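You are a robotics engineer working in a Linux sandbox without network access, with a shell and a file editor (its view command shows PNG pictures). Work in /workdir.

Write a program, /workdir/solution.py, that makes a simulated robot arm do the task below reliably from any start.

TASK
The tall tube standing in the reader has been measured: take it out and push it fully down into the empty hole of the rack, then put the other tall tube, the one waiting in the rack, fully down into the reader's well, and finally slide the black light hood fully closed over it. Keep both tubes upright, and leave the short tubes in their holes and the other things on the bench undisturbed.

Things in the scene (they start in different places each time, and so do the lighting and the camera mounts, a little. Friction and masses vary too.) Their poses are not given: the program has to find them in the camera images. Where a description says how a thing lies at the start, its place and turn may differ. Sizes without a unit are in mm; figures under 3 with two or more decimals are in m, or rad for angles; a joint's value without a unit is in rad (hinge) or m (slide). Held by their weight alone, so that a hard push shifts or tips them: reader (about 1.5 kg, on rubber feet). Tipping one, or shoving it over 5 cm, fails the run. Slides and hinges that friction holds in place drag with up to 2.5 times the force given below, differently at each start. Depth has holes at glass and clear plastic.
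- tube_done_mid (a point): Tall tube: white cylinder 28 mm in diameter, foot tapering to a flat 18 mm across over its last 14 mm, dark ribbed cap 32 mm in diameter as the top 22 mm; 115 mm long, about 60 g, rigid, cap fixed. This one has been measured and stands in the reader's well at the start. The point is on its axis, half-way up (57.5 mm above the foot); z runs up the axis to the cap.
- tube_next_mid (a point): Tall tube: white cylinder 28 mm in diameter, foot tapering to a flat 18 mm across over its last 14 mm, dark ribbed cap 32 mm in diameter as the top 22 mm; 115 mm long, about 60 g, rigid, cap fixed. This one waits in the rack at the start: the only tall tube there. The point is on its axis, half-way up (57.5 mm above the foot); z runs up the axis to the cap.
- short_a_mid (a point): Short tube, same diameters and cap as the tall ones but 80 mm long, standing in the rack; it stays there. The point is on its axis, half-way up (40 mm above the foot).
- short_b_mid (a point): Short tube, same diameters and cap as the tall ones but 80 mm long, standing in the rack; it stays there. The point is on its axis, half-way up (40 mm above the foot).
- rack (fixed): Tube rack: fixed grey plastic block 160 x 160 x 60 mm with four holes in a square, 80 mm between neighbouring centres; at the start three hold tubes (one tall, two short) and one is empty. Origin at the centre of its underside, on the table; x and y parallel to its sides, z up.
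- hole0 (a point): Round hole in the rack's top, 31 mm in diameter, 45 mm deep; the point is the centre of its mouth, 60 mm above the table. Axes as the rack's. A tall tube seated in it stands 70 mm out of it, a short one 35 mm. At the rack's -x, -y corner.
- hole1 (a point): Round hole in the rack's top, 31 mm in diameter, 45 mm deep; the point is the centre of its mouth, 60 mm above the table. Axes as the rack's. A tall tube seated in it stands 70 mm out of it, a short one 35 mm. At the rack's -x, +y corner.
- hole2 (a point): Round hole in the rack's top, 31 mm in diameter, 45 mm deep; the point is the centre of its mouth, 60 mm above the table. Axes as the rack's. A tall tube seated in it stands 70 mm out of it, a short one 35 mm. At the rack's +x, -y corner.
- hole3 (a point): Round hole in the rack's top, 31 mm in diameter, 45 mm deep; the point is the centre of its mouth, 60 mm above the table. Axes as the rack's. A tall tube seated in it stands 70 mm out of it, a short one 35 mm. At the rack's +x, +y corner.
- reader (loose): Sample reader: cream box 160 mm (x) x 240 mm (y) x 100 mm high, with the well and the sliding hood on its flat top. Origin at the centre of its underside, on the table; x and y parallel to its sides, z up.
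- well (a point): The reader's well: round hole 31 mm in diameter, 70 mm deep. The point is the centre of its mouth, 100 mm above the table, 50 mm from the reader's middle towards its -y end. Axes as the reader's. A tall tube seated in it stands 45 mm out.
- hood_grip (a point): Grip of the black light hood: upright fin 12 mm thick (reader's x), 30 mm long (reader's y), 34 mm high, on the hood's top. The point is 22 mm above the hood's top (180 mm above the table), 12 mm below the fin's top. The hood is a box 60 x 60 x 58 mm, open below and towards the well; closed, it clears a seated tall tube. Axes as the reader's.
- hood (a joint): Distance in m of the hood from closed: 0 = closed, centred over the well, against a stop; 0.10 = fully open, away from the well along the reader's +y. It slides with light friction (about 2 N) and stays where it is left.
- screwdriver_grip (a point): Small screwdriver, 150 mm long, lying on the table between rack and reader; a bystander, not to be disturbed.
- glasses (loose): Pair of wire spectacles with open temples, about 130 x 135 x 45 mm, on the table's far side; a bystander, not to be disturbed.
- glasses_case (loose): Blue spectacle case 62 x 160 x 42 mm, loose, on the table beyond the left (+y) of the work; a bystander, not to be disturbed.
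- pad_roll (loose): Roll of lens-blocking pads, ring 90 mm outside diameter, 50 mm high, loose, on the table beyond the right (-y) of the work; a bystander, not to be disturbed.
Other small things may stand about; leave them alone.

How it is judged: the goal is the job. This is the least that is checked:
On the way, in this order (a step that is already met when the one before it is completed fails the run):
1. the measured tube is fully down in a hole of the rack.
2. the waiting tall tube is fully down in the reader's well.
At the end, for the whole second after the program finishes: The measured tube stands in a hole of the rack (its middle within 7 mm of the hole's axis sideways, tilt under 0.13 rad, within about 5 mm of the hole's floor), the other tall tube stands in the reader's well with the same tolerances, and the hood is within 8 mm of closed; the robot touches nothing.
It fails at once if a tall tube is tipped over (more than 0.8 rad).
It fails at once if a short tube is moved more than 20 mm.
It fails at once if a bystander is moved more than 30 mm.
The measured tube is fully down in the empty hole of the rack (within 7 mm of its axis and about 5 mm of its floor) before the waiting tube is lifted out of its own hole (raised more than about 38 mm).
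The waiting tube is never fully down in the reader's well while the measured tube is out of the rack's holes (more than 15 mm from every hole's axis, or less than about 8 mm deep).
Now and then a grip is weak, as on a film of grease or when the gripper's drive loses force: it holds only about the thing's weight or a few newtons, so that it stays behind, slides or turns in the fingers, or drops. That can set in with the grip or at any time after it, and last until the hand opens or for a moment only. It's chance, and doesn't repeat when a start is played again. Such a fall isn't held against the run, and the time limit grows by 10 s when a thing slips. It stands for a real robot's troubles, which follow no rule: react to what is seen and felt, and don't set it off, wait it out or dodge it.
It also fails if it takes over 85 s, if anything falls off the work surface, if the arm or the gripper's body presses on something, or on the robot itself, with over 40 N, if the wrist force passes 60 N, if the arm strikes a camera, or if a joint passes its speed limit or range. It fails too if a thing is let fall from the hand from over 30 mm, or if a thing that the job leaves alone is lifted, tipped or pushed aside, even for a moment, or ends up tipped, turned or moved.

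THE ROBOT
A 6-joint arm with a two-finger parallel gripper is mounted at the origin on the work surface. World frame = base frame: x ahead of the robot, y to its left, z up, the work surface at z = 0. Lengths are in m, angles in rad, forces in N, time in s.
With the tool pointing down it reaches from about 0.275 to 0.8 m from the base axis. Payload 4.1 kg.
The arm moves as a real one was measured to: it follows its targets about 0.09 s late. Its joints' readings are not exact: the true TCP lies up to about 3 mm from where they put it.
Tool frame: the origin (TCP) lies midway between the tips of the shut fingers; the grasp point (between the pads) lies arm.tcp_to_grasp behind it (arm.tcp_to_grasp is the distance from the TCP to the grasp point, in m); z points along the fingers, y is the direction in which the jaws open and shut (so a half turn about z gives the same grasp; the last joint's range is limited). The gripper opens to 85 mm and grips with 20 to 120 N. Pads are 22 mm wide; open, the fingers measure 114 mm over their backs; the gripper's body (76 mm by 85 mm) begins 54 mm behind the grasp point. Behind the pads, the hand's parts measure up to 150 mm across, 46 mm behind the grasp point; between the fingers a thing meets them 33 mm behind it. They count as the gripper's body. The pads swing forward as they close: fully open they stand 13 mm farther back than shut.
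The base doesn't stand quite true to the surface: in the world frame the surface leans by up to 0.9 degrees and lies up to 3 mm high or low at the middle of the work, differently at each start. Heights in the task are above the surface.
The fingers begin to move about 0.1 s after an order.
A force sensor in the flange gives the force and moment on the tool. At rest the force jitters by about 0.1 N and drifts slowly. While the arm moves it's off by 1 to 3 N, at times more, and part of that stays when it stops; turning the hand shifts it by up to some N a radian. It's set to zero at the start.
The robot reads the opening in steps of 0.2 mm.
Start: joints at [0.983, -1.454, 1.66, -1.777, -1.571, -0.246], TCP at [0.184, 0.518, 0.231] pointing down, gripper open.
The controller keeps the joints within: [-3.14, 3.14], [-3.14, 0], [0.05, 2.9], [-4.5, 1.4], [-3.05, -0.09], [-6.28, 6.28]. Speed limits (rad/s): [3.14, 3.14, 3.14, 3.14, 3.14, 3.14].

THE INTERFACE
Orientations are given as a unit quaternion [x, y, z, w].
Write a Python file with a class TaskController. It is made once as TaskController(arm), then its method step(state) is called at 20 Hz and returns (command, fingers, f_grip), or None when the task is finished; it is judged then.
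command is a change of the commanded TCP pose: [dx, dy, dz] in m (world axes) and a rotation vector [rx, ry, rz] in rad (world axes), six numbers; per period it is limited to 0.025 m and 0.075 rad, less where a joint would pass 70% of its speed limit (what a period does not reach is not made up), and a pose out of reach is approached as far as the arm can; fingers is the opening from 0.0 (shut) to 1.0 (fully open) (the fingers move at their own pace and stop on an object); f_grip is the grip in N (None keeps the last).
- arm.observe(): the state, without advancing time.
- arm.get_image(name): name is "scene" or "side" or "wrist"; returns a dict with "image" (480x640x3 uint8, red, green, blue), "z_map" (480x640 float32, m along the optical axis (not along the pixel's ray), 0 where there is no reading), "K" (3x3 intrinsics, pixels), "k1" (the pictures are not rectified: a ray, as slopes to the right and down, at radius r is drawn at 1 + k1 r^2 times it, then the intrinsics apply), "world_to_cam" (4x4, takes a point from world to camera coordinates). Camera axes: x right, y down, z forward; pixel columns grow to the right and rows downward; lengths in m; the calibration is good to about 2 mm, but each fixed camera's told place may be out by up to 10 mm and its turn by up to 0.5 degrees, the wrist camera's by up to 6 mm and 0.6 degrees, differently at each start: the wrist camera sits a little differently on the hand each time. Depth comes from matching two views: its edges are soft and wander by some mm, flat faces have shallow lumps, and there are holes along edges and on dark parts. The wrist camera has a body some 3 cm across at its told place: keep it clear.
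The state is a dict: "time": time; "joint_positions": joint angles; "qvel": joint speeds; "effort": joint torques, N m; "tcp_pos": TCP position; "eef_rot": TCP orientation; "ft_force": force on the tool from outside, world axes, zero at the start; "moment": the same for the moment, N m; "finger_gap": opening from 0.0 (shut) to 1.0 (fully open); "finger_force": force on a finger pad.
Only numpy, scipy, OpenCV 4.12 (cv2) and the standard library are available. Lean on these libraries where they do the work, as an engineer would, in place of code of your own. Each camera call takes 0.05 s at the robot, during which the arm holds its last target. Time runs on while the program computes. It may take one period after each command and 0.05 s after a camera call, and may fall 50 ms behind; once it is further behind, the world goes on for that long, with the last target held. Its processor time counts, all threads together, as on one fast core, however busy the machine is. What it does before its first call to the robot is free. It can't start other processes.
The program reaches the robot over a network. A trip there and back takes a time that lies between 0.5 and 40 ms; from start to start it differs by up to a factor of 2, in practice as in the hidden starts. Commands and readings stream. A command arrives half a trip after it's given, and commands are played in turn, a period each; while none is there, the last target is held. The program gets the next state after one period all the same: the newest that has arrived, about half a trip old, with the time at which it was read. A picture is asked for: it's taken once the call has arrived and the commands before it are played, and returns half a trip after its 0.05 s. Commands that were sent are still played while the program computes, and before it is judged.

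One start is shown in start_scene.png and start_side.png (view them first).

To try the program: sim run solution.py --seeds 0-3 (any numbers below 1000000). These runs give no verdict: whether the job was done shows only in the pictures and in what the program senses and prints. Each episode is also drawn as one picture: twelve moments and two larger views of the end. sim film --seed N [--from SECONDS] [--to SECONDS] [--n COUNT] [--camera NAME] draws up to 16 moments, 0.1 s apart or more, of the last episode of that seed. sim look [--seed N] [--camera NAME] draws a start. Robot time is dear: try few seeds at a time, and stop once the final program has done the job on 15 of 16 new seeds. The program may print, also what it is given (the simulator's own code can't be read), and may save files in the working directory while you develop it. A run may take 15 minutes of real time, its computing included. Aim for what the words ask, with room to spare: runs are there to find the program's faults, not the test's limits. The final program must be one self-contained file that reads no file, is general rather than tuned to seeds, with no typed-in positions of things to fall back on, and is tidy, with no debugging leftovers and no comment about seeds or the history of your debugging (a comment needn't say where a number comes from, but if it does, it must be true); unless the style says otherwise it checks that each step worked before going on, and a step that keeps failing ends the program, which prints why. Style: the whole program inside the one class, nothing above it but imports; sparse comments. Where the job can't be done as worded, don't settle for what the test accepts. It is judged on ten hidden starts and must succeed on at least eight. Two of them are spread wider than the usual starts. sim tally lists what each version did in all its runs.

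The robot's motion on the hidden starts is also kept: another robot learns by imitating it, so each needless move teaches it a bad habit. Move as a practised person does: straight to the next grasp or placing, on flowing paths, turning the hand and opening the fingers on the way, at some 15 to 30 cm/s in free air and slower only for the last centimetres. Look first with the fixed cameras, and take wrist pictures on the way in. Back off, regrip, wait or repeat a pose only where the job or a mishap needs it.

View /workdir/start_scene.png

View /workdir/start_side.png

```bash
cd /workdir; ls -la; sim --help; sim run --help; sim look --help; sim film --help; nproc; python3 -c "import numpy,scipy,cv2;print(numpy.__version__,scipy.__version__,cv2.__version__)"
```

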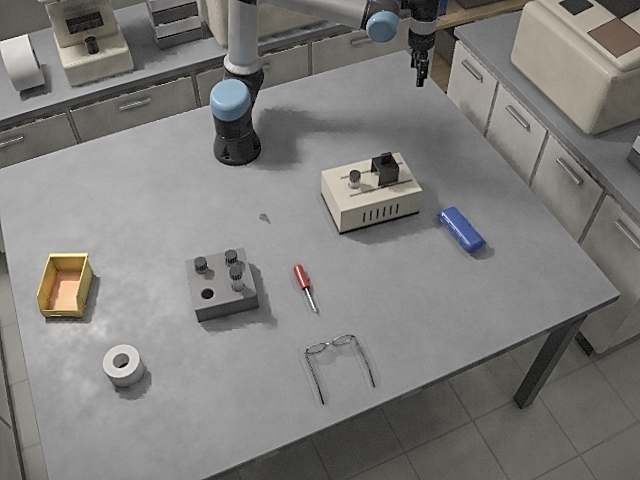

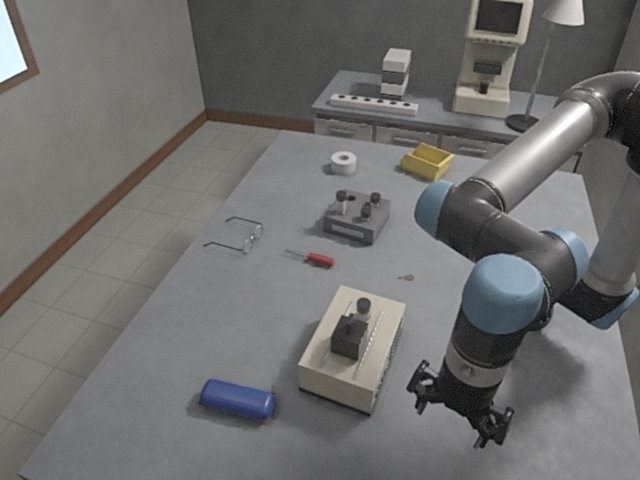

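```text
total 848
drwxr-xr-x  3 agent agent   4096 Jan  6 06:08 .
drwxr-xr-x 23 root  root    4096 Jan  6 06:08 ..
drwxr-xr-x  2 agent agent   4096 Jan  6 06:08 pics
-rw-r--r--  1 agent agent 436405 Jan  1  1970 start_scene.png
-rw-r--r--  1 agent agent 417236 Jan  1  1970 start_side.png
usage: sim [-h] {run,look,film,tally} ...

positional arguments:
  {run,look,film,tally}

options:
  -h, --help            show this help message and exit
usage: sim run [-h] [--seeds SEEDS] [--film] program

positional arguments:
  program

options:
  -h, --help     show this help message and exit
  --seeds SEEDS
  --film
usage: sim look [-h] [--seed SEED] [--camera CAMERA]

options:
  -h, --help       show this help message and exit
  --seed SEED
  --camera CAMERA
usage: sim film [-h] [--seed SEED] [--from START] [--to STOP] [--n N]
                [--camera CAMERA]

options:
  -h, --help       show this help message and exit
  --seed SEED
  --from START
  --to STOP
  --n N
  --camera CAMERA
4
2.3.5 1.16.1 4.12.0
```

```bash
cd /workdir; mkdir -p data; cat > cap.py <<'E'
import numpy as np, pickle, time, os
class TaskController:
    def __init__(s, arm):
        s.arm=arm
        print([a for a in dir(arm) if not a.startswith('_')], arm.tcp_to_grasp)
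        st=arm.observe(); print(st)
        d={n:arm.get_image(n) for n in ('scene','side','wrist')}
        d['state']=st
        for n in ('scene','side','wrist'): print(n,d[n]['K'],d[n]['k1'],d[n]['world_to_cam'], d[n].keys())
        i=0
        while os.path.exists(f'data/s{i}.pkl'): i+=1
        pickle.dump(d,open(f'data/s{i}.pkl','wb'))
    def step(s,state): return None
E
sim run cap.py --seeds 0; ls data pics
```

```text
seed 0: ran (1.48 s)
  peaks (forces smoothed over 0.04 s; joint_speed as a share of its limit): {'wrist_N': 0.02, 'joint_speed': 0.0}
  printed:
    ['IKError', 'get_image', 'observe', 'tcp_to_grasp'] 0.0187
    {'time': 0.0, 'joint_positions': array([ 0.982896, -1.4535  ,  1.660008, -1.777296, -1.5708  , -0.246108]), 'qvel': array([ 0.00040881, -0.00019982, -0.00089272, -0.0004474 , -0.00074448,
           -0.00014507]), 'effort': array([-2.51430437e-02, -2.81038276e+01, -2.26436142e+01, -2.51550304e+00,
           -9.11357013e-03,  4.42780276e-03]), 'tcp_pos': array([0.18433327, 0.51816838, 0.23130186]), 'eef_rot': array([ 8.17060671e-01,  5.76551698e-01, -3.22266920e-06,  3.21269209e-06]), 'ft_force': array([0., 0., 0.]), 'moment': array([-2.84338169e-05, -4.00072888e-04,  2.42008251e-04]), 'finger_force': 0.0, 'finger_gap': 1.0010538641686182}
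    scene [[635.43384021   0.         318.29043506]
     [  0.         635.43384021 246.00375382]
     [  0.           0.           1.        ]] -0.1183834275222094 [[ 0.3979699   0.9173103   0.01271928 -0.24828263]
     [ 0.72542162 -0.30617235 -0.61645922 -0.30124203]
     [-0.5615901   0.25455906 -0.7872841   2.00639749]
     [ 0.          0.          0.          1.        ]] dict_keys(['image', 'z_map', 'K', 'k1', 'world_to_cam'])
    side [[449.63820776   0.         316.94110164]
     [  0.         449.63820776 239.56749715]
     [  0.           0.           1.        ]] -0.10009399554746341 [[-0.93936473 -0.34259603  0.01489509  0.5272449 ]
     [-0.23317987  0.60630156 -0.76027993  0.21138009]
     [ 0.25143797 -0.71765338 -0.6494248   1.09572702]
     [ 0.          0.          0.          1.        ]] dict_keys(['image', 'z_map', 'K', 'k1', 'world_to_cam'])
    wrist [[520.98546705   0.         314.57928913]
     [  0.         520.98546705 241.93918674]
     [  0.           0.           1.        ]] -0.08172425766789308 [[ 9.42649443e-01 -3.33784243e-01  3.26079195e-04 -1.81395100e-02]
     [-3.16246422e-01 -8.92807039e-01  3.20755033e-01  4.80347831e-01]
     [-1.06771850e-01 -3.02462675e-01 -9.47162131e-01  5.56948979e-01]
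     [ 0.00000000e+00  0.00000000e+00  0.00000000e+00  1.00000000e+00]] dict_keys(['image', 'z_map', 'K', 'k1', 'world_to_cam'])
1 run
data:
s0.pkl

pics:
```

```bash
cd /workdir; sim run cap.py --seeds 1-7 | grep seed; cat > viz.py <<'E'
import numpy as np, pickle, cv2
def cloud(f):
    K=f['K'];v,u=np.mgrid[0:480,0:640]
    xd=(u-K[0,2])/K[0,0];yd=(v-K[1,2])/K[1,1];x,y=xd,yd
    for _ in range(8):
        s=1+f['k1']*(x*x+y*y);x=xd/s;y=yd/s
    z=f['z_map'];P=np.stack([x*z,y*z,z],-1);T=np.linalg.inv(f['world_to_cam'])
    return P@T[:3,:3].T+T[:3,3], z>0
def hm(f,lo=-.01,hi=.2):
    P,ok=cloud(f);c=cv2.applyColorMap(np.clip((P[...,2]-lo)/(hi-lo)*255,0,255).astype(np.uint8),cv2.COLORMAP_TURBO);c[~ok]=0;return c
if __name__=='__main__':
    d=pickle.load(open('data/s0.pkl','rb'))
    cv2.imwrite('a.png',np.vstack([np.hstack([d[n]['image'][...,::-1],hm(d[n])]) for n in('scene','side','wrist')]))
    ims=[pickle.load(open(f'data/s{i}.pkl','rb')) for i in range(8)]
    cv2.imwrite('b.png',np.vstack([np.hstack([ims[i*3+j]['scene']['image'][...,::-1] if i*3+j<8 else ims[1]['side']['image'][...,::-1] for j in range(3)]) for i in range(3)]))
E
python3 viz.py
```

View /workdir/a.png

View /workdir/b.png

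```text
seed 1: ran (1.5 s)
seed 2: ran (1.51 s)
seed 3: ran (1.51 s)
seed 4: ran (1.5 s)
seed 5: ran (1.5 s)
seed 6: ran (1.49 s)
seed 7: ran (1.48 s)
```

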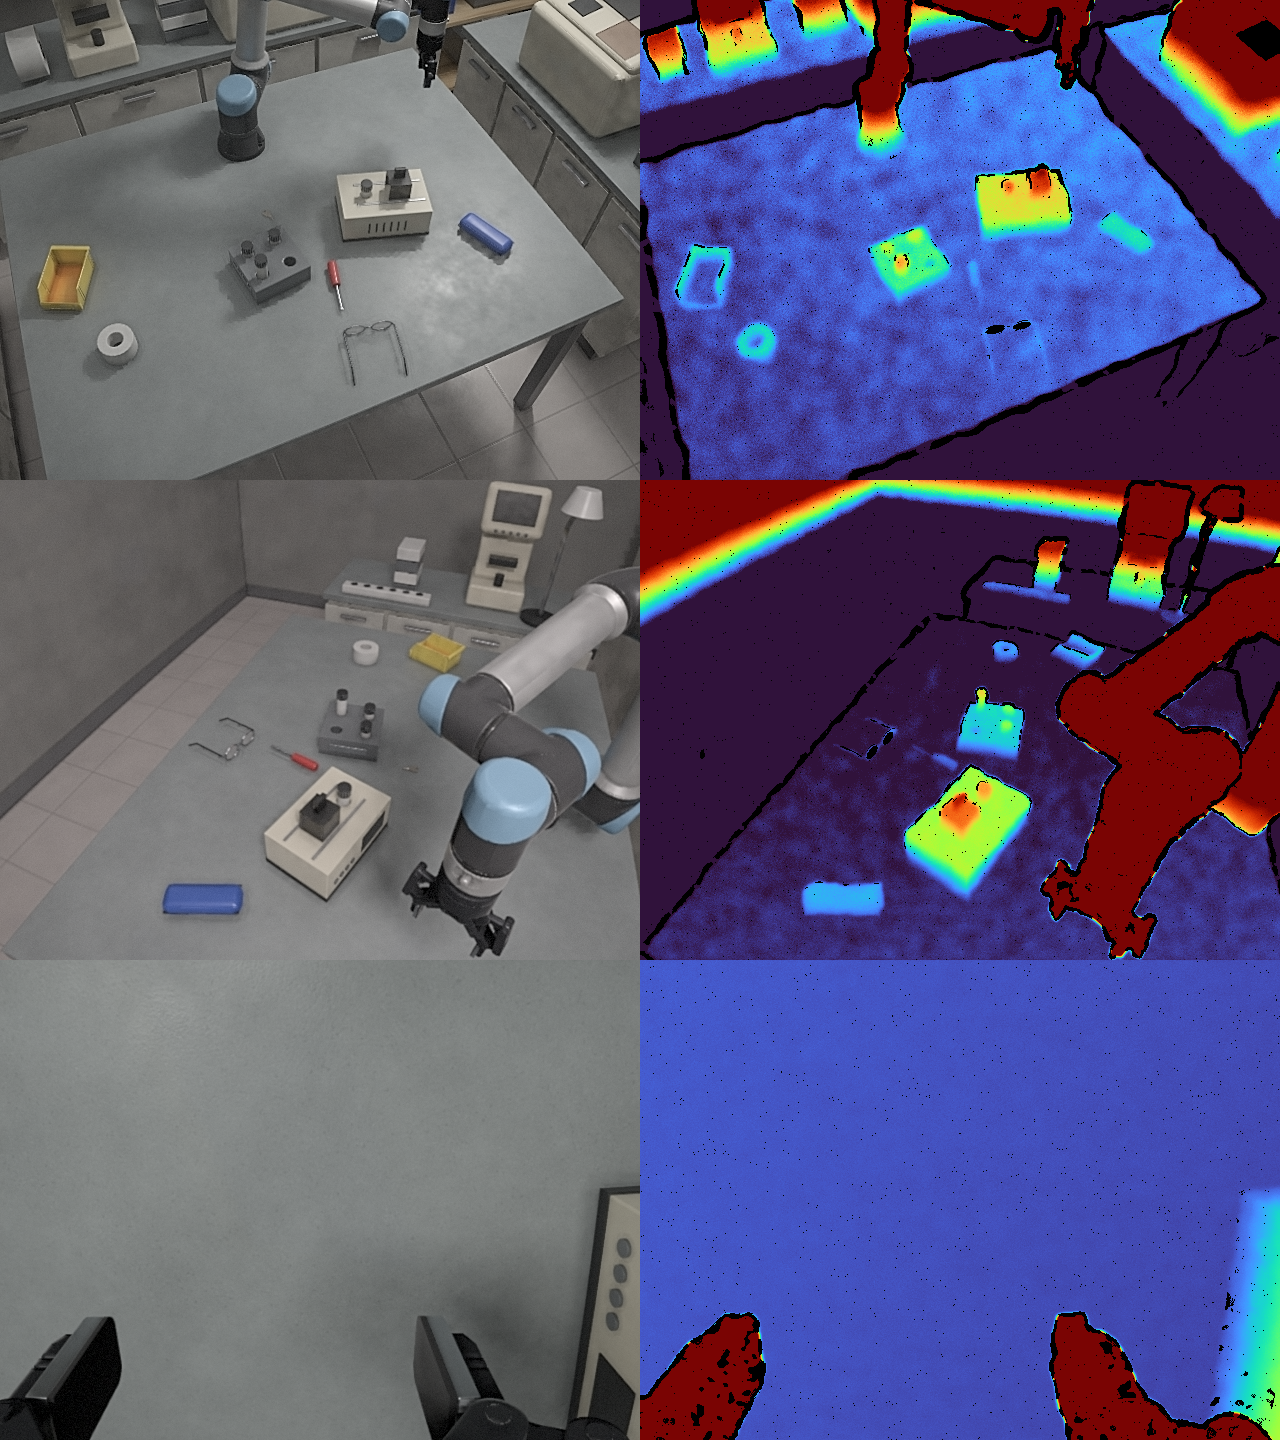

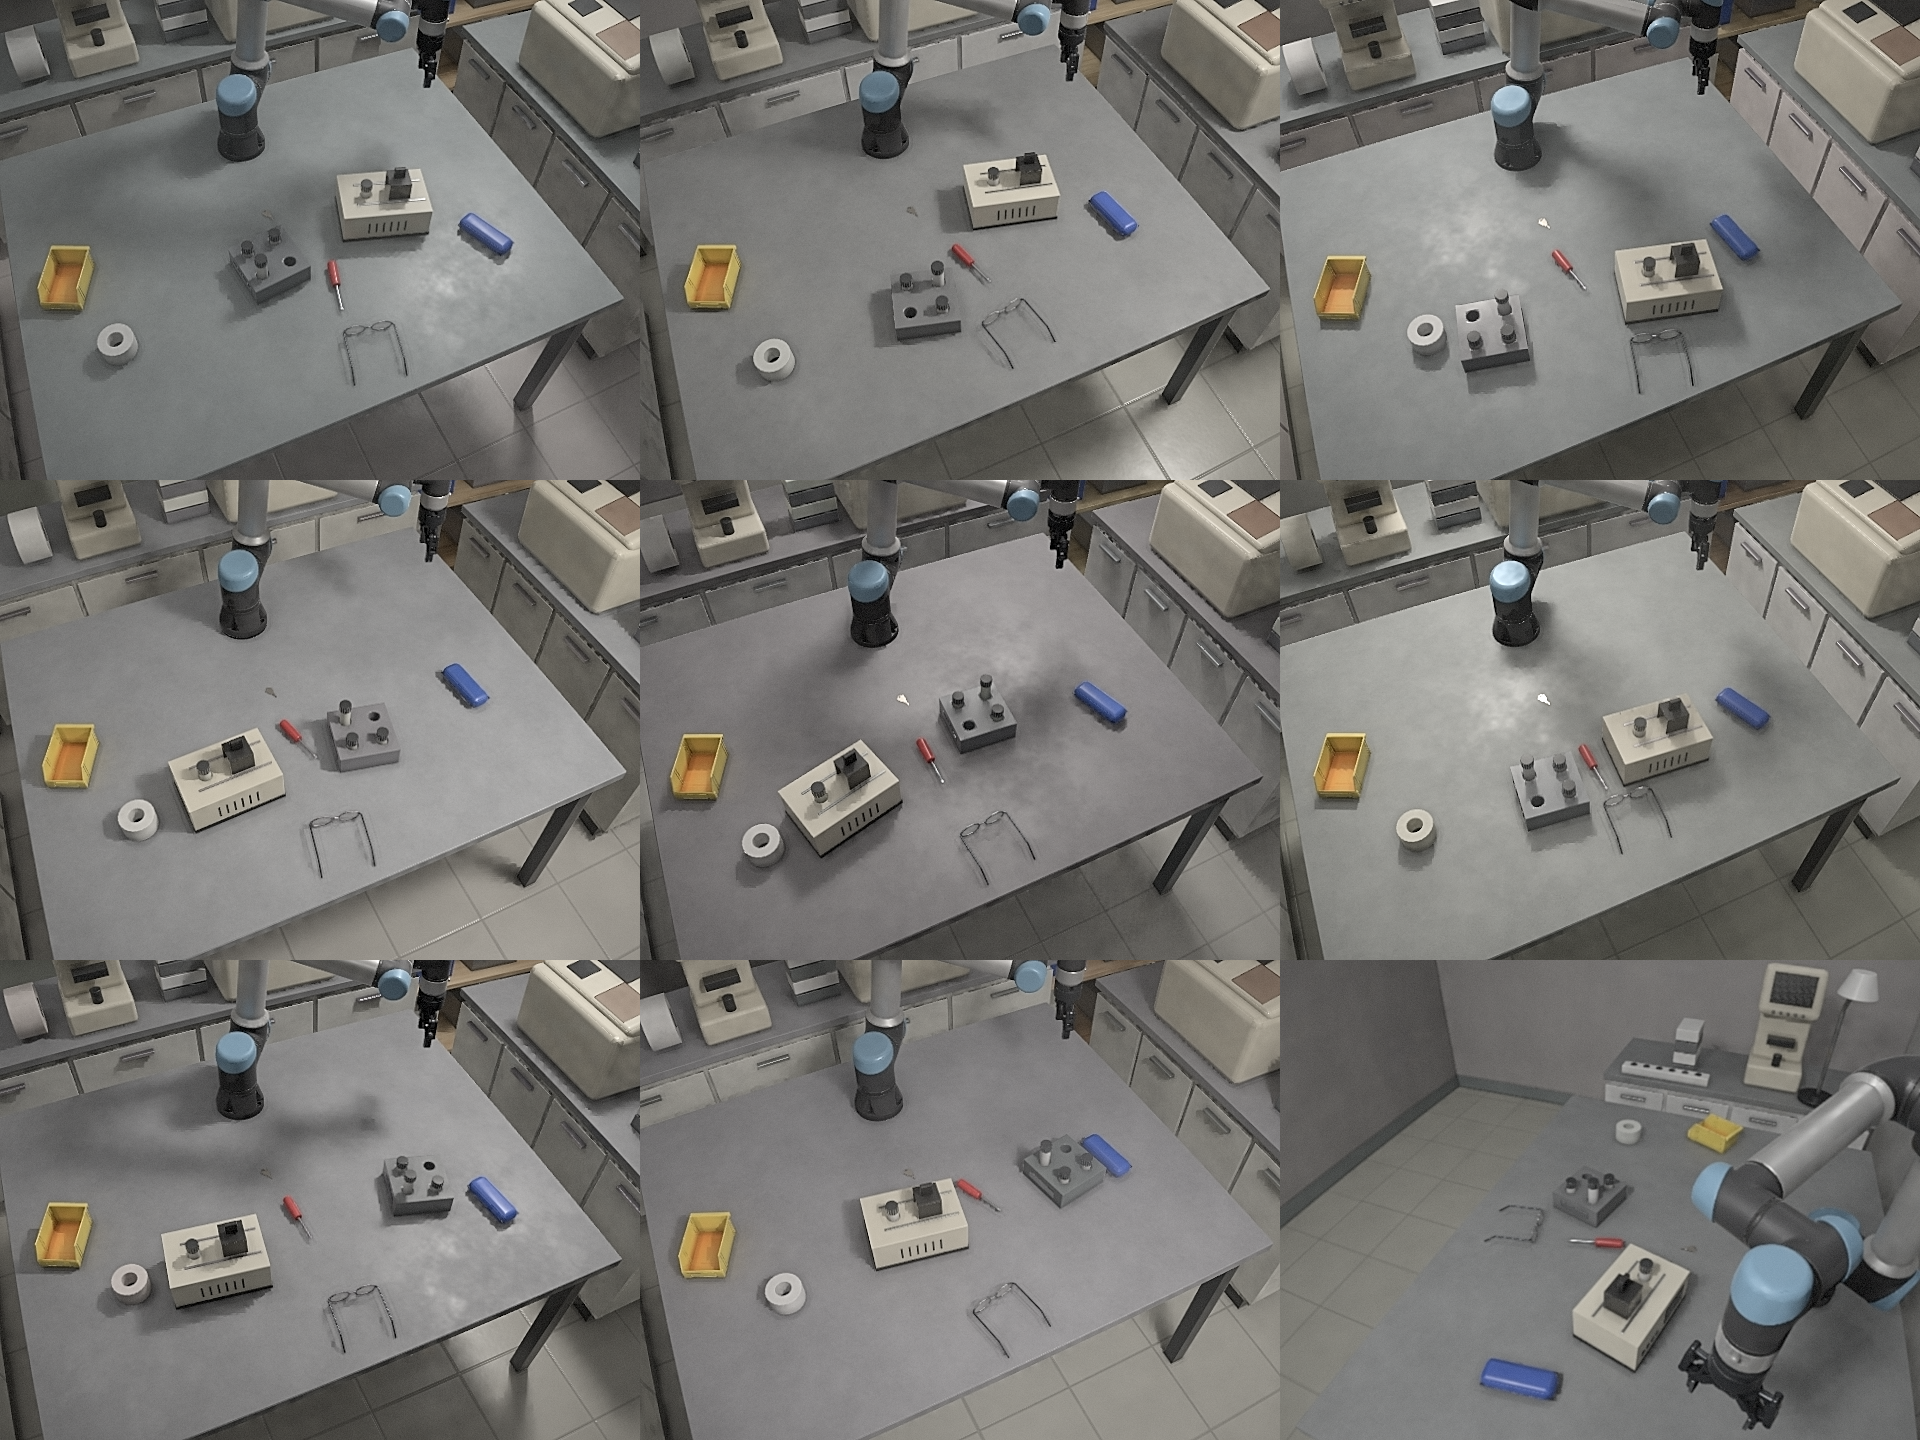

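```bash
cd /workdir; cat > t1.py <<'E'
from viz import *
from scipy.spatial.transform import Rotation as R
np.set_printoptions(precision=4,suppress=True,linewidth=150)
rows=[]
for i in range(8):
    d=pickle.load(open(f'data/s{i}.pkl','rb'));f=d['wrist'];s=d['state']
    T=np.eye(4);T[:3,:3]=R.from_quat(s['eef_rot']).as_matrix();T[:3,3]=s['tcp_pos']
    C=np.linalg.inv(T)@np.linalg.inv(f['world_to_cam'])
    print(i,C[:3,3],R.from_matrix(C[:3,:3]).as_euler('xyz',degrees=True),f['K'][0,0],f['K'][:2,2],f['k1'],s['finger_gap'])
    im=(255*(f['image'][...,::-1]/255.)**.6).astype(np.uint8)
    for y in(-.0425,.0425):
        for x in(-.011,.011):
            for z in(-.013,-.05):
                p=np.linalg.inv(C)@[x,y,z,1];q=p[:2]/p[2];q=q*(1+f['k1']*q@q);u=f['K']@[*q,1]
                cv2.circle(im,(int(round(u[0])),int(round(u[1]))),1,(0,0,255),-1)
    rows.append(cv2.resize(np.hstack([im[320:480,20:180],im[320:480,380:540]]),None,fx=3,fy=3,interpolation=cv2.INTER_CUBIC))
    for n in('scene','side','wrist'):
        P,ok=cloud(d[n]);m=ok&(abs(P[...,2])<.04)&(P[...,0]>.0)&(P[...,0]<.8)&(abs(P[...,1])<.6);Q=P[m]
        for t in(.03,.015,.008):
            c=np.linalg.lstsq(np.c_[Q[:,:2]-[.45,0],np.ones(len(Q))],Q[:,2],rcond=None)[0];r=Q[:,2]-np.c_[Q[:,:2]-[.45,0],np.ones(len(Q))]@c;Q=Q[abs(r)<t]
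        print('    ',n,c,r.std())
cv2.imwrite('a.png',np.vstack([np.hstack(rows[i*2:i*2+2]) for i in range(4)]))
E
python3 t1.py
```

View /workdir/a.png

```text
0 [ 0.0837  0.0171 -0.1422] [-18.7081   0.0186  89.9154] 520.985467054155 [314.5793 241.9392] -0.08172425766789308 1.0010538641686182
     scene [-0.0071  0.0156  0.0133] 0.00500073778779099
     side [-0.0079  0.0118 -0.0081] 0.0033141772804205264
     wrist [-0.0065  0.0068  0.0033] 0.0015176383551981228
1 [ 0.0837  0.0171 -0.1421] [-18.7088   0.0184  89.9154] 520.985467054155 [314.5793 241.9392] -0.08172425766789308 1.0010538641686182
     scene [ 0.0007  0.0167 -0.0032] 0.00494382786701196
     side [ 0.008   0.0132 -0.007 ] 0.0032937035124028765
     wrist [0.0093 0.0067 0.001 ] 0.00141852663049898
2 [ 0.0837  0.0171 -0.1421] [-18.7088   0.0184  89.9147] 520.985467054155 [314.5793 241.9392] -0.08172425766789308 1.0010538641686182
     scene [-0.0133 -0.0041  0.0201] 0.004944166797914824
     side [-0.0147 -0.0001 -0.0012] 0.0029974470789850033
     wrist [-0.0112 -0.0051  0.0003] 0.0009114460649043939
3 [ 0.0837  0.0171 -0.1421] [-18.7088   0.0184  89.9147] 520.985467054155 [314.5793 241.9392] -0.08172425766789308 1.0010538641686182
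     scene [ 0.0179  0.0012 -0.0037] 0.005007096551123343
     side [ 0.0163 -0.0053  0.0017] 0.0030039740398651
     wrist [ 0.0105  0.003  -0.0022] 0.0008902090063004446
4 [ 0.0837  0.0171 -0.1421] [-18.7087   0.0184  89.9147] 520.985467054155 [314.5793 241.9392] -0.08172425766789308 1.0010538641686182
     scene [-0.0112  0.0016  0.0012] 0.004767970015616815
     side [-0.0164 -0.0046 -0.0041] 0.003044695354982731
     wrist [-0.0146 -0.0035  0.0016] 0.0009451205530862384
5 [ 0.0837  0.0171 -0.1421] [-18.7087   0.0184  89.9147] 520.985467054155 [314.5793 241.9392] -0.08172425766789308 1.0010538641686182
     scene [-0.0041  0.0055  0.0015] 0.004954918231120956
     side [-0.0027  0.0002  0.006 ] 0.003158547365693578
     wrist [-0.0142  0.0004  0.0066] 0.000887733525113921
6 [ 0.0837  0.0171 -0.1421] [-18.7094   0.0183  89.9154] 520.985467054155 [314.5793 241.9392] -0.08172425766789308 1.0010538641686182
     scene [-0.0032  0.0077  0.0021] 0.004857983137619278
     side [ 0.003   0.016  -0.0023] 0.0031489511995798983
     wrist [ 0.0015  0.0125 -0.0022] 0.0009128020168479736
7 [ 0.0837  0.0171 -0.1421] [-18.7094   0.0183  89.9154] 520.985467054155 [314.5793 241.9392] -0.08172425766789308 1.0010538641686182
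     scene [0.0026 0.014  0.0058] 0.004675144624444745
     side [ 0.0063  0.0117 -0.0015] 0.0032182181419241076
     wrist [0.0077 0.0056 0.0038] 0.0009902640660205263
```

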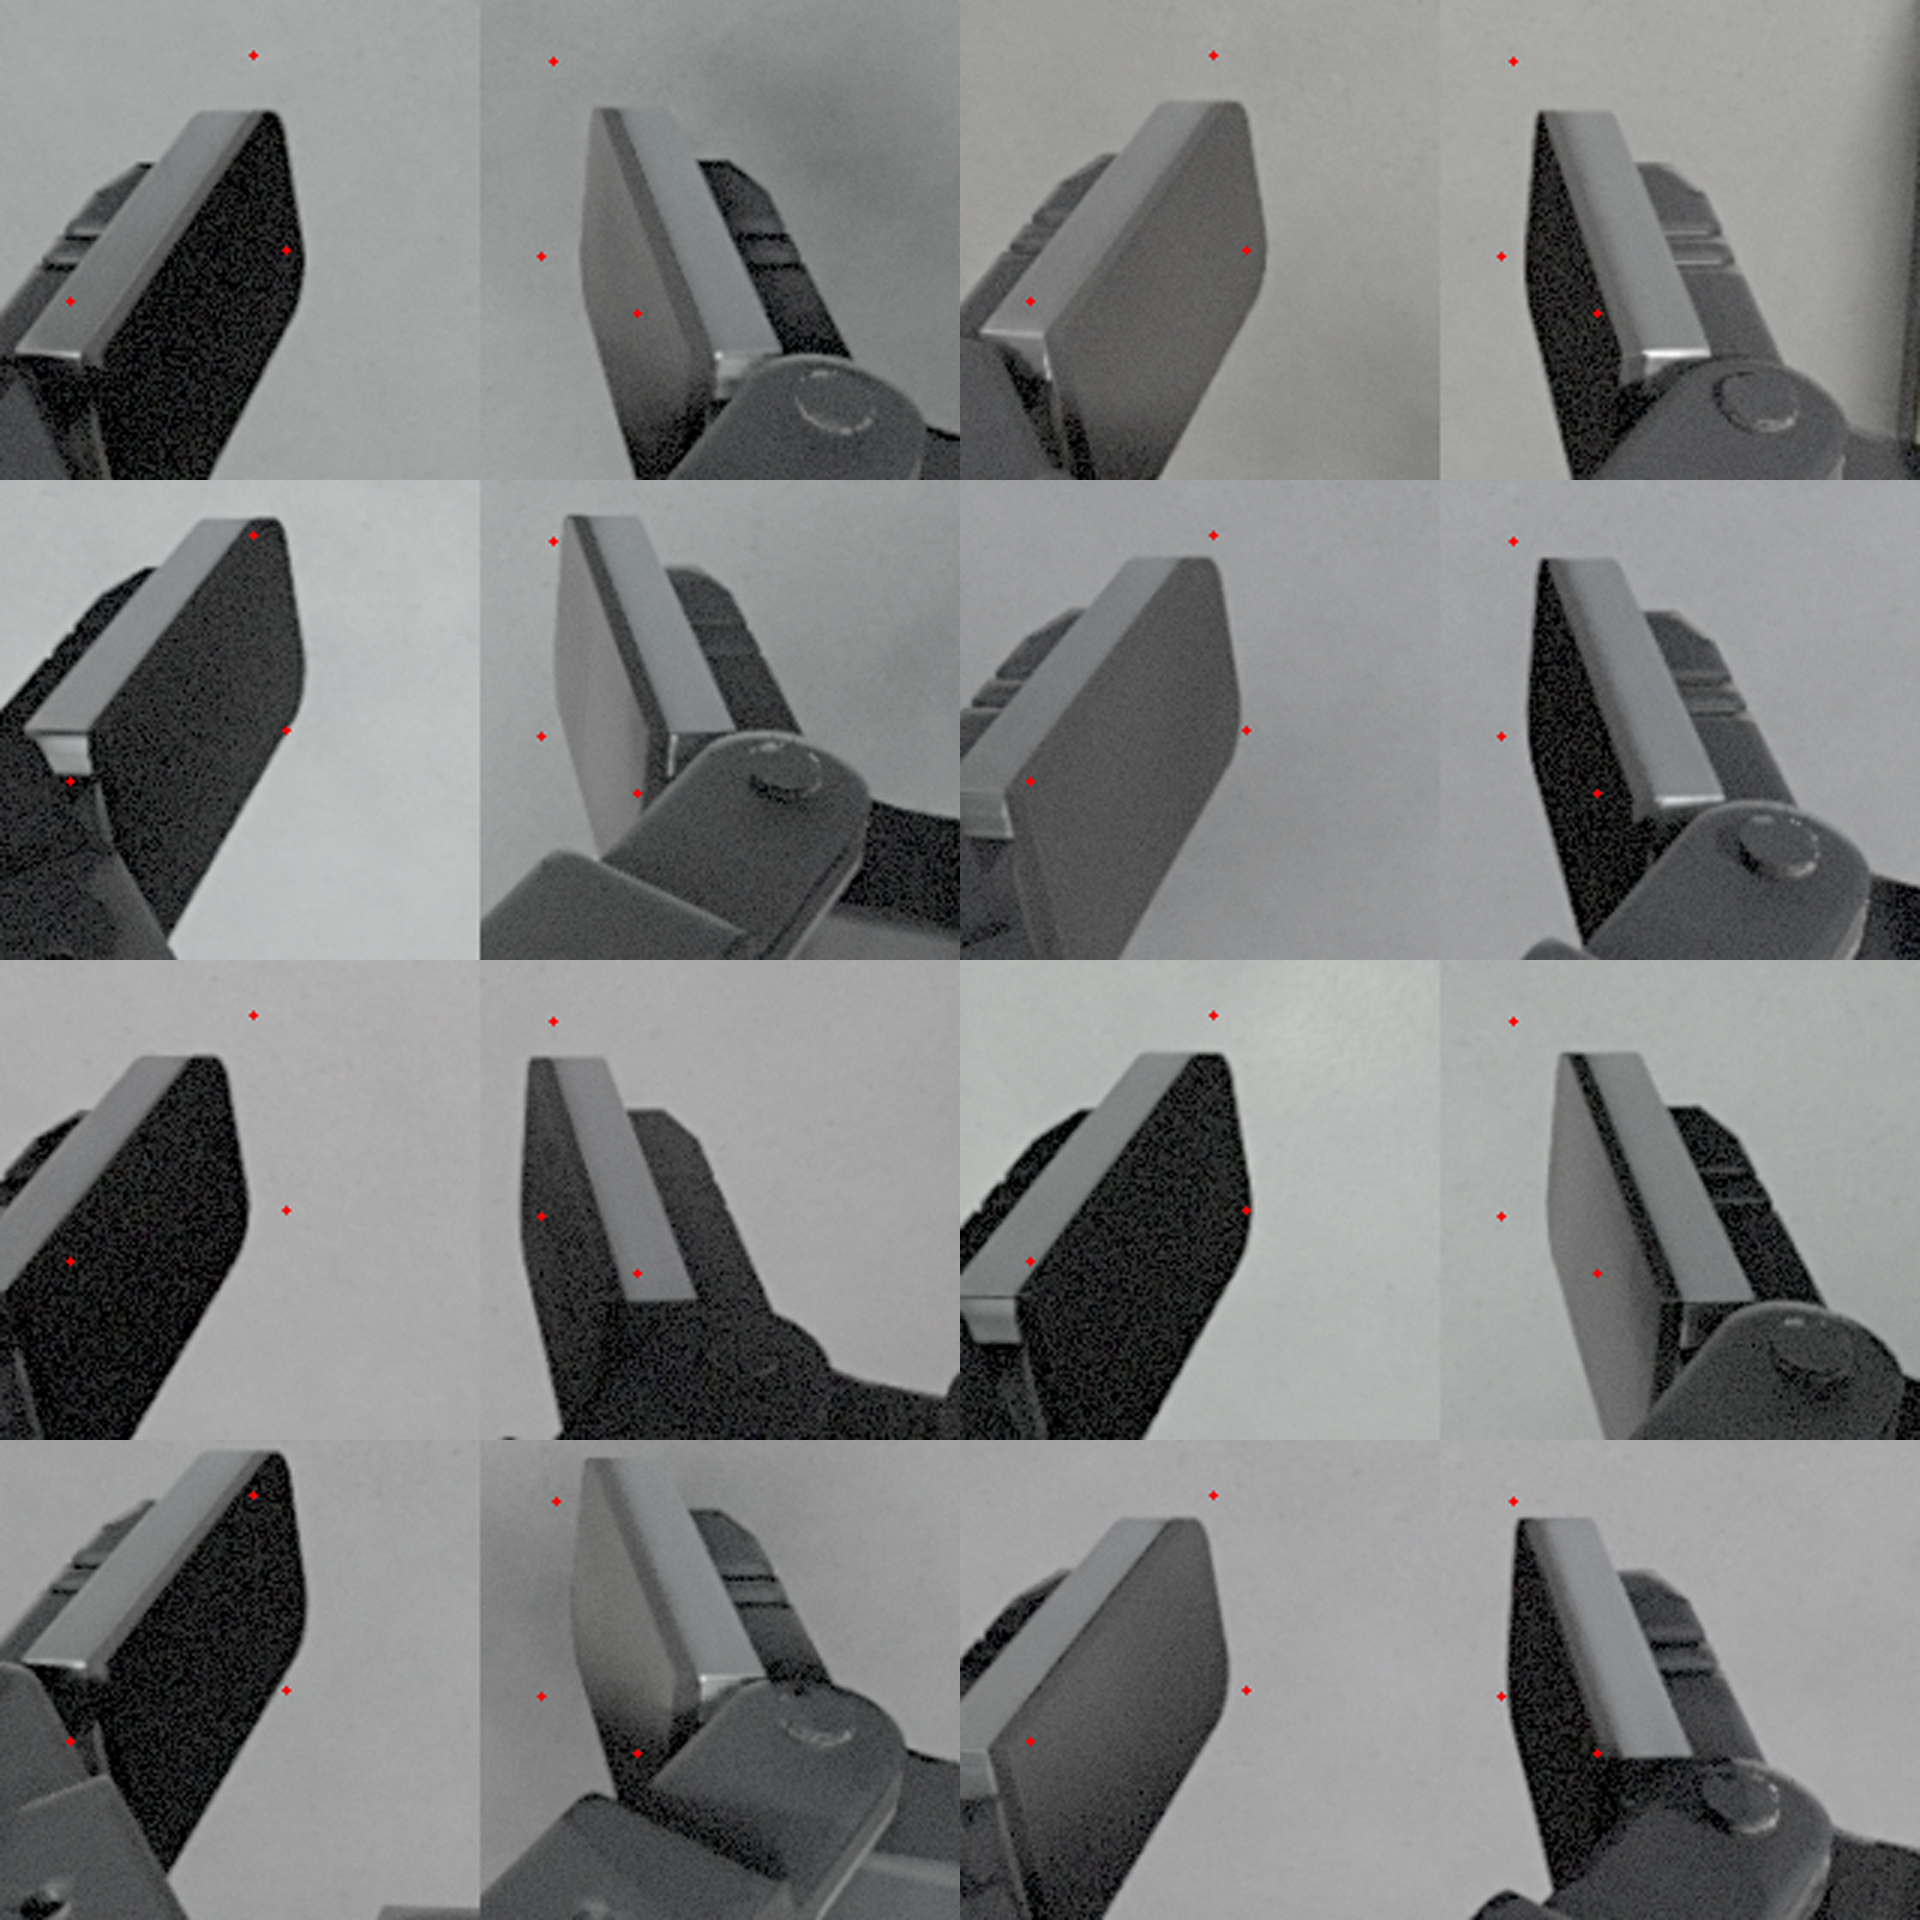

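```bash
cd /workdir; cat > perc.py <<'E'
import cv2
import numpy as np
from scipy.ndimage import map_coordinates
from scipy.optimize import least_squares
from scipy.spatial.transform import Rotation as Rot


class View:
    pass

class P:
    @staticmethod
    def rot_z(a):
        return Rot.from_euler("z", a).as_matrix()

    @staticmethod
    def project(f, pts):
        c = (pts - f["pos"]) @ f["rot"]
        q = c[..., :2] / c[..., 2:]
        q = q * (1 + f["k1"] * (q * q).sum(-1, keepdims=True))
        return q * np.diag(f["K"])[:2] + f["K"][:2, 2]

    @staticmethod
    def cloud(f, stride):
        v, u = np.mgrid[0:480:stride, 0:640:stride]
        z = f["z_map"][::stride, ::stride]
        ok = z > 0
        d = (np.c_[u[ok], v[ok]] - f["K"][:2, 2]) / np.diag(f["K"])[:2]
        q = d
        for _ in range(4):
            q = d / (1 + f["k1"] * (q * q).sum(1, keepdims=True))
        return (np.c_[q, np.ones(len(q))] * z[ok][:, None]) @ f["rot"].T + f["pos"]

    def prep(self, f):
        f=dict(f)
        T = np.linalg.inv(f["world_to_cam"])
        f["rot"], f["pos"] = T[:3, :3], T[:3, 3]
        g = cv2.cvtColor(f["image"], cv2.COLOR_RGB2GRAY).astype(np.float32)
        f["grey"] = cv2.GaussianBlur(g, (0, 0), 0.8)
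        return f

    @staticmethod
    def sample(img, uv):
        flat = uv.reshape(-1, uv.shape[-2], 2).astype(np.float32)
        return cv2.remap(img, flat, None, cv2.INTER_LINEAR, borderMode=cv2.BORDER_REPLICATE).reshape(uv.shape[:-1])

    @staticmethod
    def line(a, b, n):
        a,b=np.array(a,float),np.array(b,float)
        return np.linspace(a, b, n), np.tile((b - a) / np.linalg.norm(b - a), (n, 1))

    def normals(self, f, pts, tan):
        uv = self.project(f, pts)
        t = self.project(f, pts + 1e-4 * tan) - uv
        t /= np.linalg.norm(t, axis=-1, keepdims=True)
        return uv, np.stack([t[..., 1], -t[..., 0]], -1)

    def edges(self, f, uv, n, reach, signed=True):
        s = np.arange(-reach - 1, reach + 1.01, 0.5)
        prof = self.sample(f["grey"], uv[:, None] + s[:, None] * n[:, None])
        g = prof[:, 4:] - prof[:, :-4]
        if not signed: g = abs(g)
        k = np.clip(g.argmax(1), 1, g.shape[1] - 2)
        i = np.arange(len(k))
        a, b, c = g[i, k - 1], g[i, k], g[i, k + 1]
        off = s[k + 2] + 0.25 * np.clip((c - a) / np.maximum(2 * b - a - c, 1e-3), -2, 2)
        return uv + off[:, None] * n, b

    def calibrate(self, f):
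        """f posed in the tool frame"""
        parts = []
        for s in (-1, 1):
            y, z = 0.0425 * s, -0.013
            for a, b, n in (((0.011, y + 0.006 * s, z), (0.011, y + 0.0015 * s, z), 8), ((0.008, y, z), (-0.008, y, z), 14), ((-0.011, y, z - 0.004), (-0.011, y, z - 0.026), 14)):
                parts.append(self.line(*((a, b) if s < 0 else (b, a)), n))
        pts, tan = (np.vstack(c) for c in zip(*parts))
        g = np.arange(-0.008, 0.0081, 0.0005)
        shifts = np.stack(np.meshgrid(g, g, g[::4]), -1).reshape(-1, 1, 3)
        _, n = self.normals(f, pts, tan)
        uv = self.project(f, pts - shifts)
        step = self.sample(f["grey"], uv + 2 * n) - self.sample(f["grey"], uv - 2 * n)
        x = shifts[np.clip(step, -15, 15).mean(1).argmax(), 0]
        for reach in (4, 2):
            e, w = self.edges(f, self.project(f, pts - x), n, reach)
            r = least_squares(lambda x: ((self.project(f, pts - x) - e) * n).sum(1) * np.clip(w / 10, 0, 1), x, loss="soft_l1", f_scale=0.5, x_scale=1e-3)
            x = r.x
        self.dbg=(pts-x,r.fun)
        return x

    def survey(self, frames):
        cell = 0.005
        tops = []
        for f in frames:
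            p = self.cloud(f, 1 if f is frames[0] else 2)
            p = p[(p[:, 0] > 0.1) & (p[:, 0] < 0.9) & (abs(p[:, 1]) < 0.7) & (abs(p[:, 2] - 0.08) < 0.14)]
            q = p[::7]
            c = np.array([0, 0, np.median(q[:, 2])])
            for tol in (0.03, 0.015, 0.008):
                a = np.c_[q[:, :2], np.ones(len(q))]
                near = abs(q[:, 2] - a @ c) < tol
                c = np.linalg.lstsq(a[near], q[near, 2], rcond=None)[0]
            p[:, 2] -= p[:, :2] @ c[:2] + c[2]
            tops.append(p)
        return tops

    def find_box(self, p, size):
        cell = 0.005
        q = p[abs(p[:, 2] - size[2]) < 0.012, :2]
        lo = q.min(0) - 0.1
        ij = ((q - lo) / cell).astype(int)
        grid = np.zeros(ij.max(0) + 20, np.float32)
        grid[ij[:, 0], ij[:, 1]] = 1
        grid = cv2.morphologyEx(grid, cv2.MORPH_CLOSE, np.ones((2, 2)))
        k = np.stack(np.mgrid[-34:35, -34:35], -1) * cell
        best = (0,)
        for yaw in np.arange(0, np.pi / (2 if size[0] == size[1] else 1), np.pi / 60):
            d = (abs(k @ self.rot_z(yaw)[:2, :2]) - np.array(size[:2]) / 2).max(-1)
            kernel = np.clip(-d / cell, -1, 1) * (d < 0.02)
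            s = cv2.filter2D(grid, -1, kernel / (d < 0).sum(), borderType=cv2.BORDER_CONSTANT)
            if s.max() > best[0]:
                best = (s.max(), lo + (np.array(np.unravel_index(s.argmax(), s.shape)) + 0.5) * cell, yaw)
        return best
E
cat > t2.py <<'E'
from perc import *
import pickle,time
np.set_printoptions(precision=4,suppress=True,linewidth=150)
p=P();rows=[]
for i in range(8):
    d=pickle.load(open(f'data/s{i}.pkl','rb'));f=p.prep(d['wrist']);s=d['state']
    R=Rot.from_quat(s['eef_rot']).as_matrix()
    f['pos']=R.T@(f['pos']-s['tcp_pos']);f['rot']=R.T@f['rot']
    t=time.time();x=p.calibrate(f);print(i,x*1000,np.abs(p.dbg[1]).mean(),time.time()-t)
    if i<3: print(p.dbg[1].round(1))
    im=cv2.resize((255*(f['image'][...,::-1]/255.)**.6).astype(np.uint8),None,fx=3,fy=3)
    for u in p.project(f,p.dbg[0]): cv2.circle(im,tuple(int(round(a*3+1)) for a in u),1,(0,0,255),-1)
    rows.append(np.hstack([im[960:,60:540],im[960:,1140:1620]]))
    t=time.time()
    for c in p.survey([p.prep(d['scene']),p.prep(d['side'])]):
        print('   ',p.find_box(c,(.16,.24,.1)),p.find_box(c,(.16,.16,.06)))
    print(time.time()-t)
cv2.imwrite('a.png',np.vstack([np.hstack(rows[i*2:i*2+2]) for i in range(2)]))
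E
OMP_NUM_THREADS=1 python3 t2.py | sed 's/np.float..//g'
```

View /workdir/a.png

```text
0 [ 2.8983 -3.3379  3.616 ] 1.298271083715125 0.4134094715118408
[ 2.1  2.1  2.1  2.1  2.1  2.1  2.1  2.1 -0.2 -0.4 -0.5 -0.5 -0.5 -0.7 -0.5 -0.7 -0.5 -0.7 -0.8 -0.5 -0.1  0.6  1.9  1.9  1.8  2.   2.   2.   2.
  1.8  1.8  1.9  1.7  2.   1.5 -1.4  0.2  0.7  0.6  0.6  0.8  0.2  0.1  0.   0.1 -0.4 -0.9 -1.1 -1.  -1.1 -1.1 -1.4 -0.9 -1.  -1.2 -1.5 -1.1 -1.2
  0.6  2.   2.   2.   2.   2.   2.   2.   2.   2.   2.   2.   2.   2. ]
    ((0.7216951), array([0.4387, 0.279 ]), (2.827433388230814)) ((0.7793965), array([ 0.4842, -0.0768]), (0.0))
    ((0.66474193), array([0.4405, 0.2779]), (2.8797932657906435)) ((0.6628512), array([ 0.4932, -0.0741]), (0.0))
1.6439487934112549
1 [ 4.6953 -2.4109  0.3898] 0.8963906309288219 0.28960490226745605
[ 0.1  0.1  0.2  0.   0.1  0.2 -0.1 -0.2 -0.3 -0.6 -0.3 -0.6 -0.3 -0.5 -0.4 -0.5 -0.6 -0.4 -0.5 -0.2  0.8  1.5  2.7  2.7  2.6  2.7  2.2  2.2  1.
  2.2  1.3  1.1  1.2  1.5  0.6  0.5  1.4  1.6  1.6  1.6  1.7  1.6  1.6  1.6  0.1 -0.2 -0.5 -0.7 -0.7 -0.3 -0.5 -0.6 -0.6 -0.4 -0.5 -0.6 -0.6 -0.4
 -0.5  0.7  0.8  0.8  0.8  0.6  0.7  1.   0.9  1.   1.   1.   1.   1. ]
    ((0.69085604), array([0.3952, 0.2551]), (2.8797932657906435)) ((0.746114), array([ 0.6287, -0.098 ]), (1.2566370614359172))
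    ((0.65658075), array([0.4082, 0.2545]), (2.8797932657906435)) ((0.47068653), array([ 0.6446, -0.0975]), (1.2566370614359172))
1.3761937618255615
2 [-0.9563 -1.4889 -3.1671] 1.2184449775544544 0.19702529907226562
[ 2.1  2.1  2.1  2.1  2.1  2.1  2.1  2.1 -0.6 -0.8 -0.7 -0.9 -0.7 -0.9 -0.8 -0.9 -0.9 -0.8 -0.9 -0.7 -0.3  0.4  1.7  1.8  1.9  1.9  1.7  1.8  1.9
  1.9  1.9  1.8  1.9  1.8  1.9  1.9  0.1  0.5  0.3  0.3  0.3  0.3  0.3  0.3  0.9  0.1 -0.3 -0.5 -0.8 -0.5 -0.5 -0.8 -0.9 -0.7 -0.6 -0.8 -0.8 -1.3
  0.3 -0.   0.   2.1  2.1  2.1  2.1  2.1  2.1  2.1  2.1  2.   2.   1.9]
    ((0.7159631), array([0.6589, 0.1797]), (2.8797932657906435)) ((0.77531445), array([ 0.6119, -0.2732]), (1.361356816555577))
    ((0.61681837), array([0.6571, 0.1902]), (2.8797932657906435)) ((0.44778132), array([ 0.6131, -0.2593]), (1.361356816555577))
1.0922746658325195
3 [-0.5334 -1.6739  4.2504] 1.2680708042329938 0.23178362846374512
    ((0.73850375), array([ 0.5823, -0.2331]), (0.0)) ((0.77596164), array([0.589 , 0.1348]), (1.413716694115407))
    ((0.44406313), array([ 0.5749, -0.2301]), (0.0)) ((0.688297), array([0.5803, 0.1453]), (1.361356816555577))
0.780522346496582
4 [2.3576 2.5282 2.6259] 1.209971429486349 0.1618177890777588
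    ((0.71692365), array([ 0.5899, -0.2864]), (0.2617993877991494)) ((0.8397503), array([0.4874, 0.132 ]), (0.0))
    ((0.37459293), array([ 0.5815, -0.2846]), (0.2617993877991494)) ((0.6670136), array([0.4742, 0.1332]), (0.0))
0.8552751541137695
5 [-0.0778 -3.2868  5.8953] 1.3422969368354503 0.1332862377166748
    ((0.74673986), array([0.6072, 0.1842]), (0.0)) ((0.773153), array([ 0.63  , -0.1228]), (0.0))
    ((0.6362388), array([0.5982, 0.1986]), (0.0)) ((0.56711763), array([ 0.6219, -0.1066]), (0.0))
0.8673348426818848
6 [-4.1695 -2.7756 -1.5031] 1.2092708733390332 0.20317888259887695
    ((0.6923851), array([ 0.575 , -0.2553]), (2.9845130209103035)) ((0.68570924), array([0.5315, 0.3306]), (1.361356816555577))
    ((0.4044863), array([ 0.5689, -0.2361]), (2.9845130209103035)) ((0.72221917), array([0.5341, 0.3481]), (1.308996938995747))
1.2044787406921387
7 [0.005  0.0641 3.0192] 1.2612797363864852 0.1786482334136963
    ((0.7062877), array([ 0.5091, -0.076 ]), (2.9321531433504733)) ((0.75315005), array([0.5049, 0.3689]), (0.20943951023931953))
    ((0.4977187), array([ 0.5164, -0.0732]), (2.9321531433504733)) ((0.76099277), array([0.5141, 0.3712]), (0.20943951023931953))
0.8409442901611328
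```

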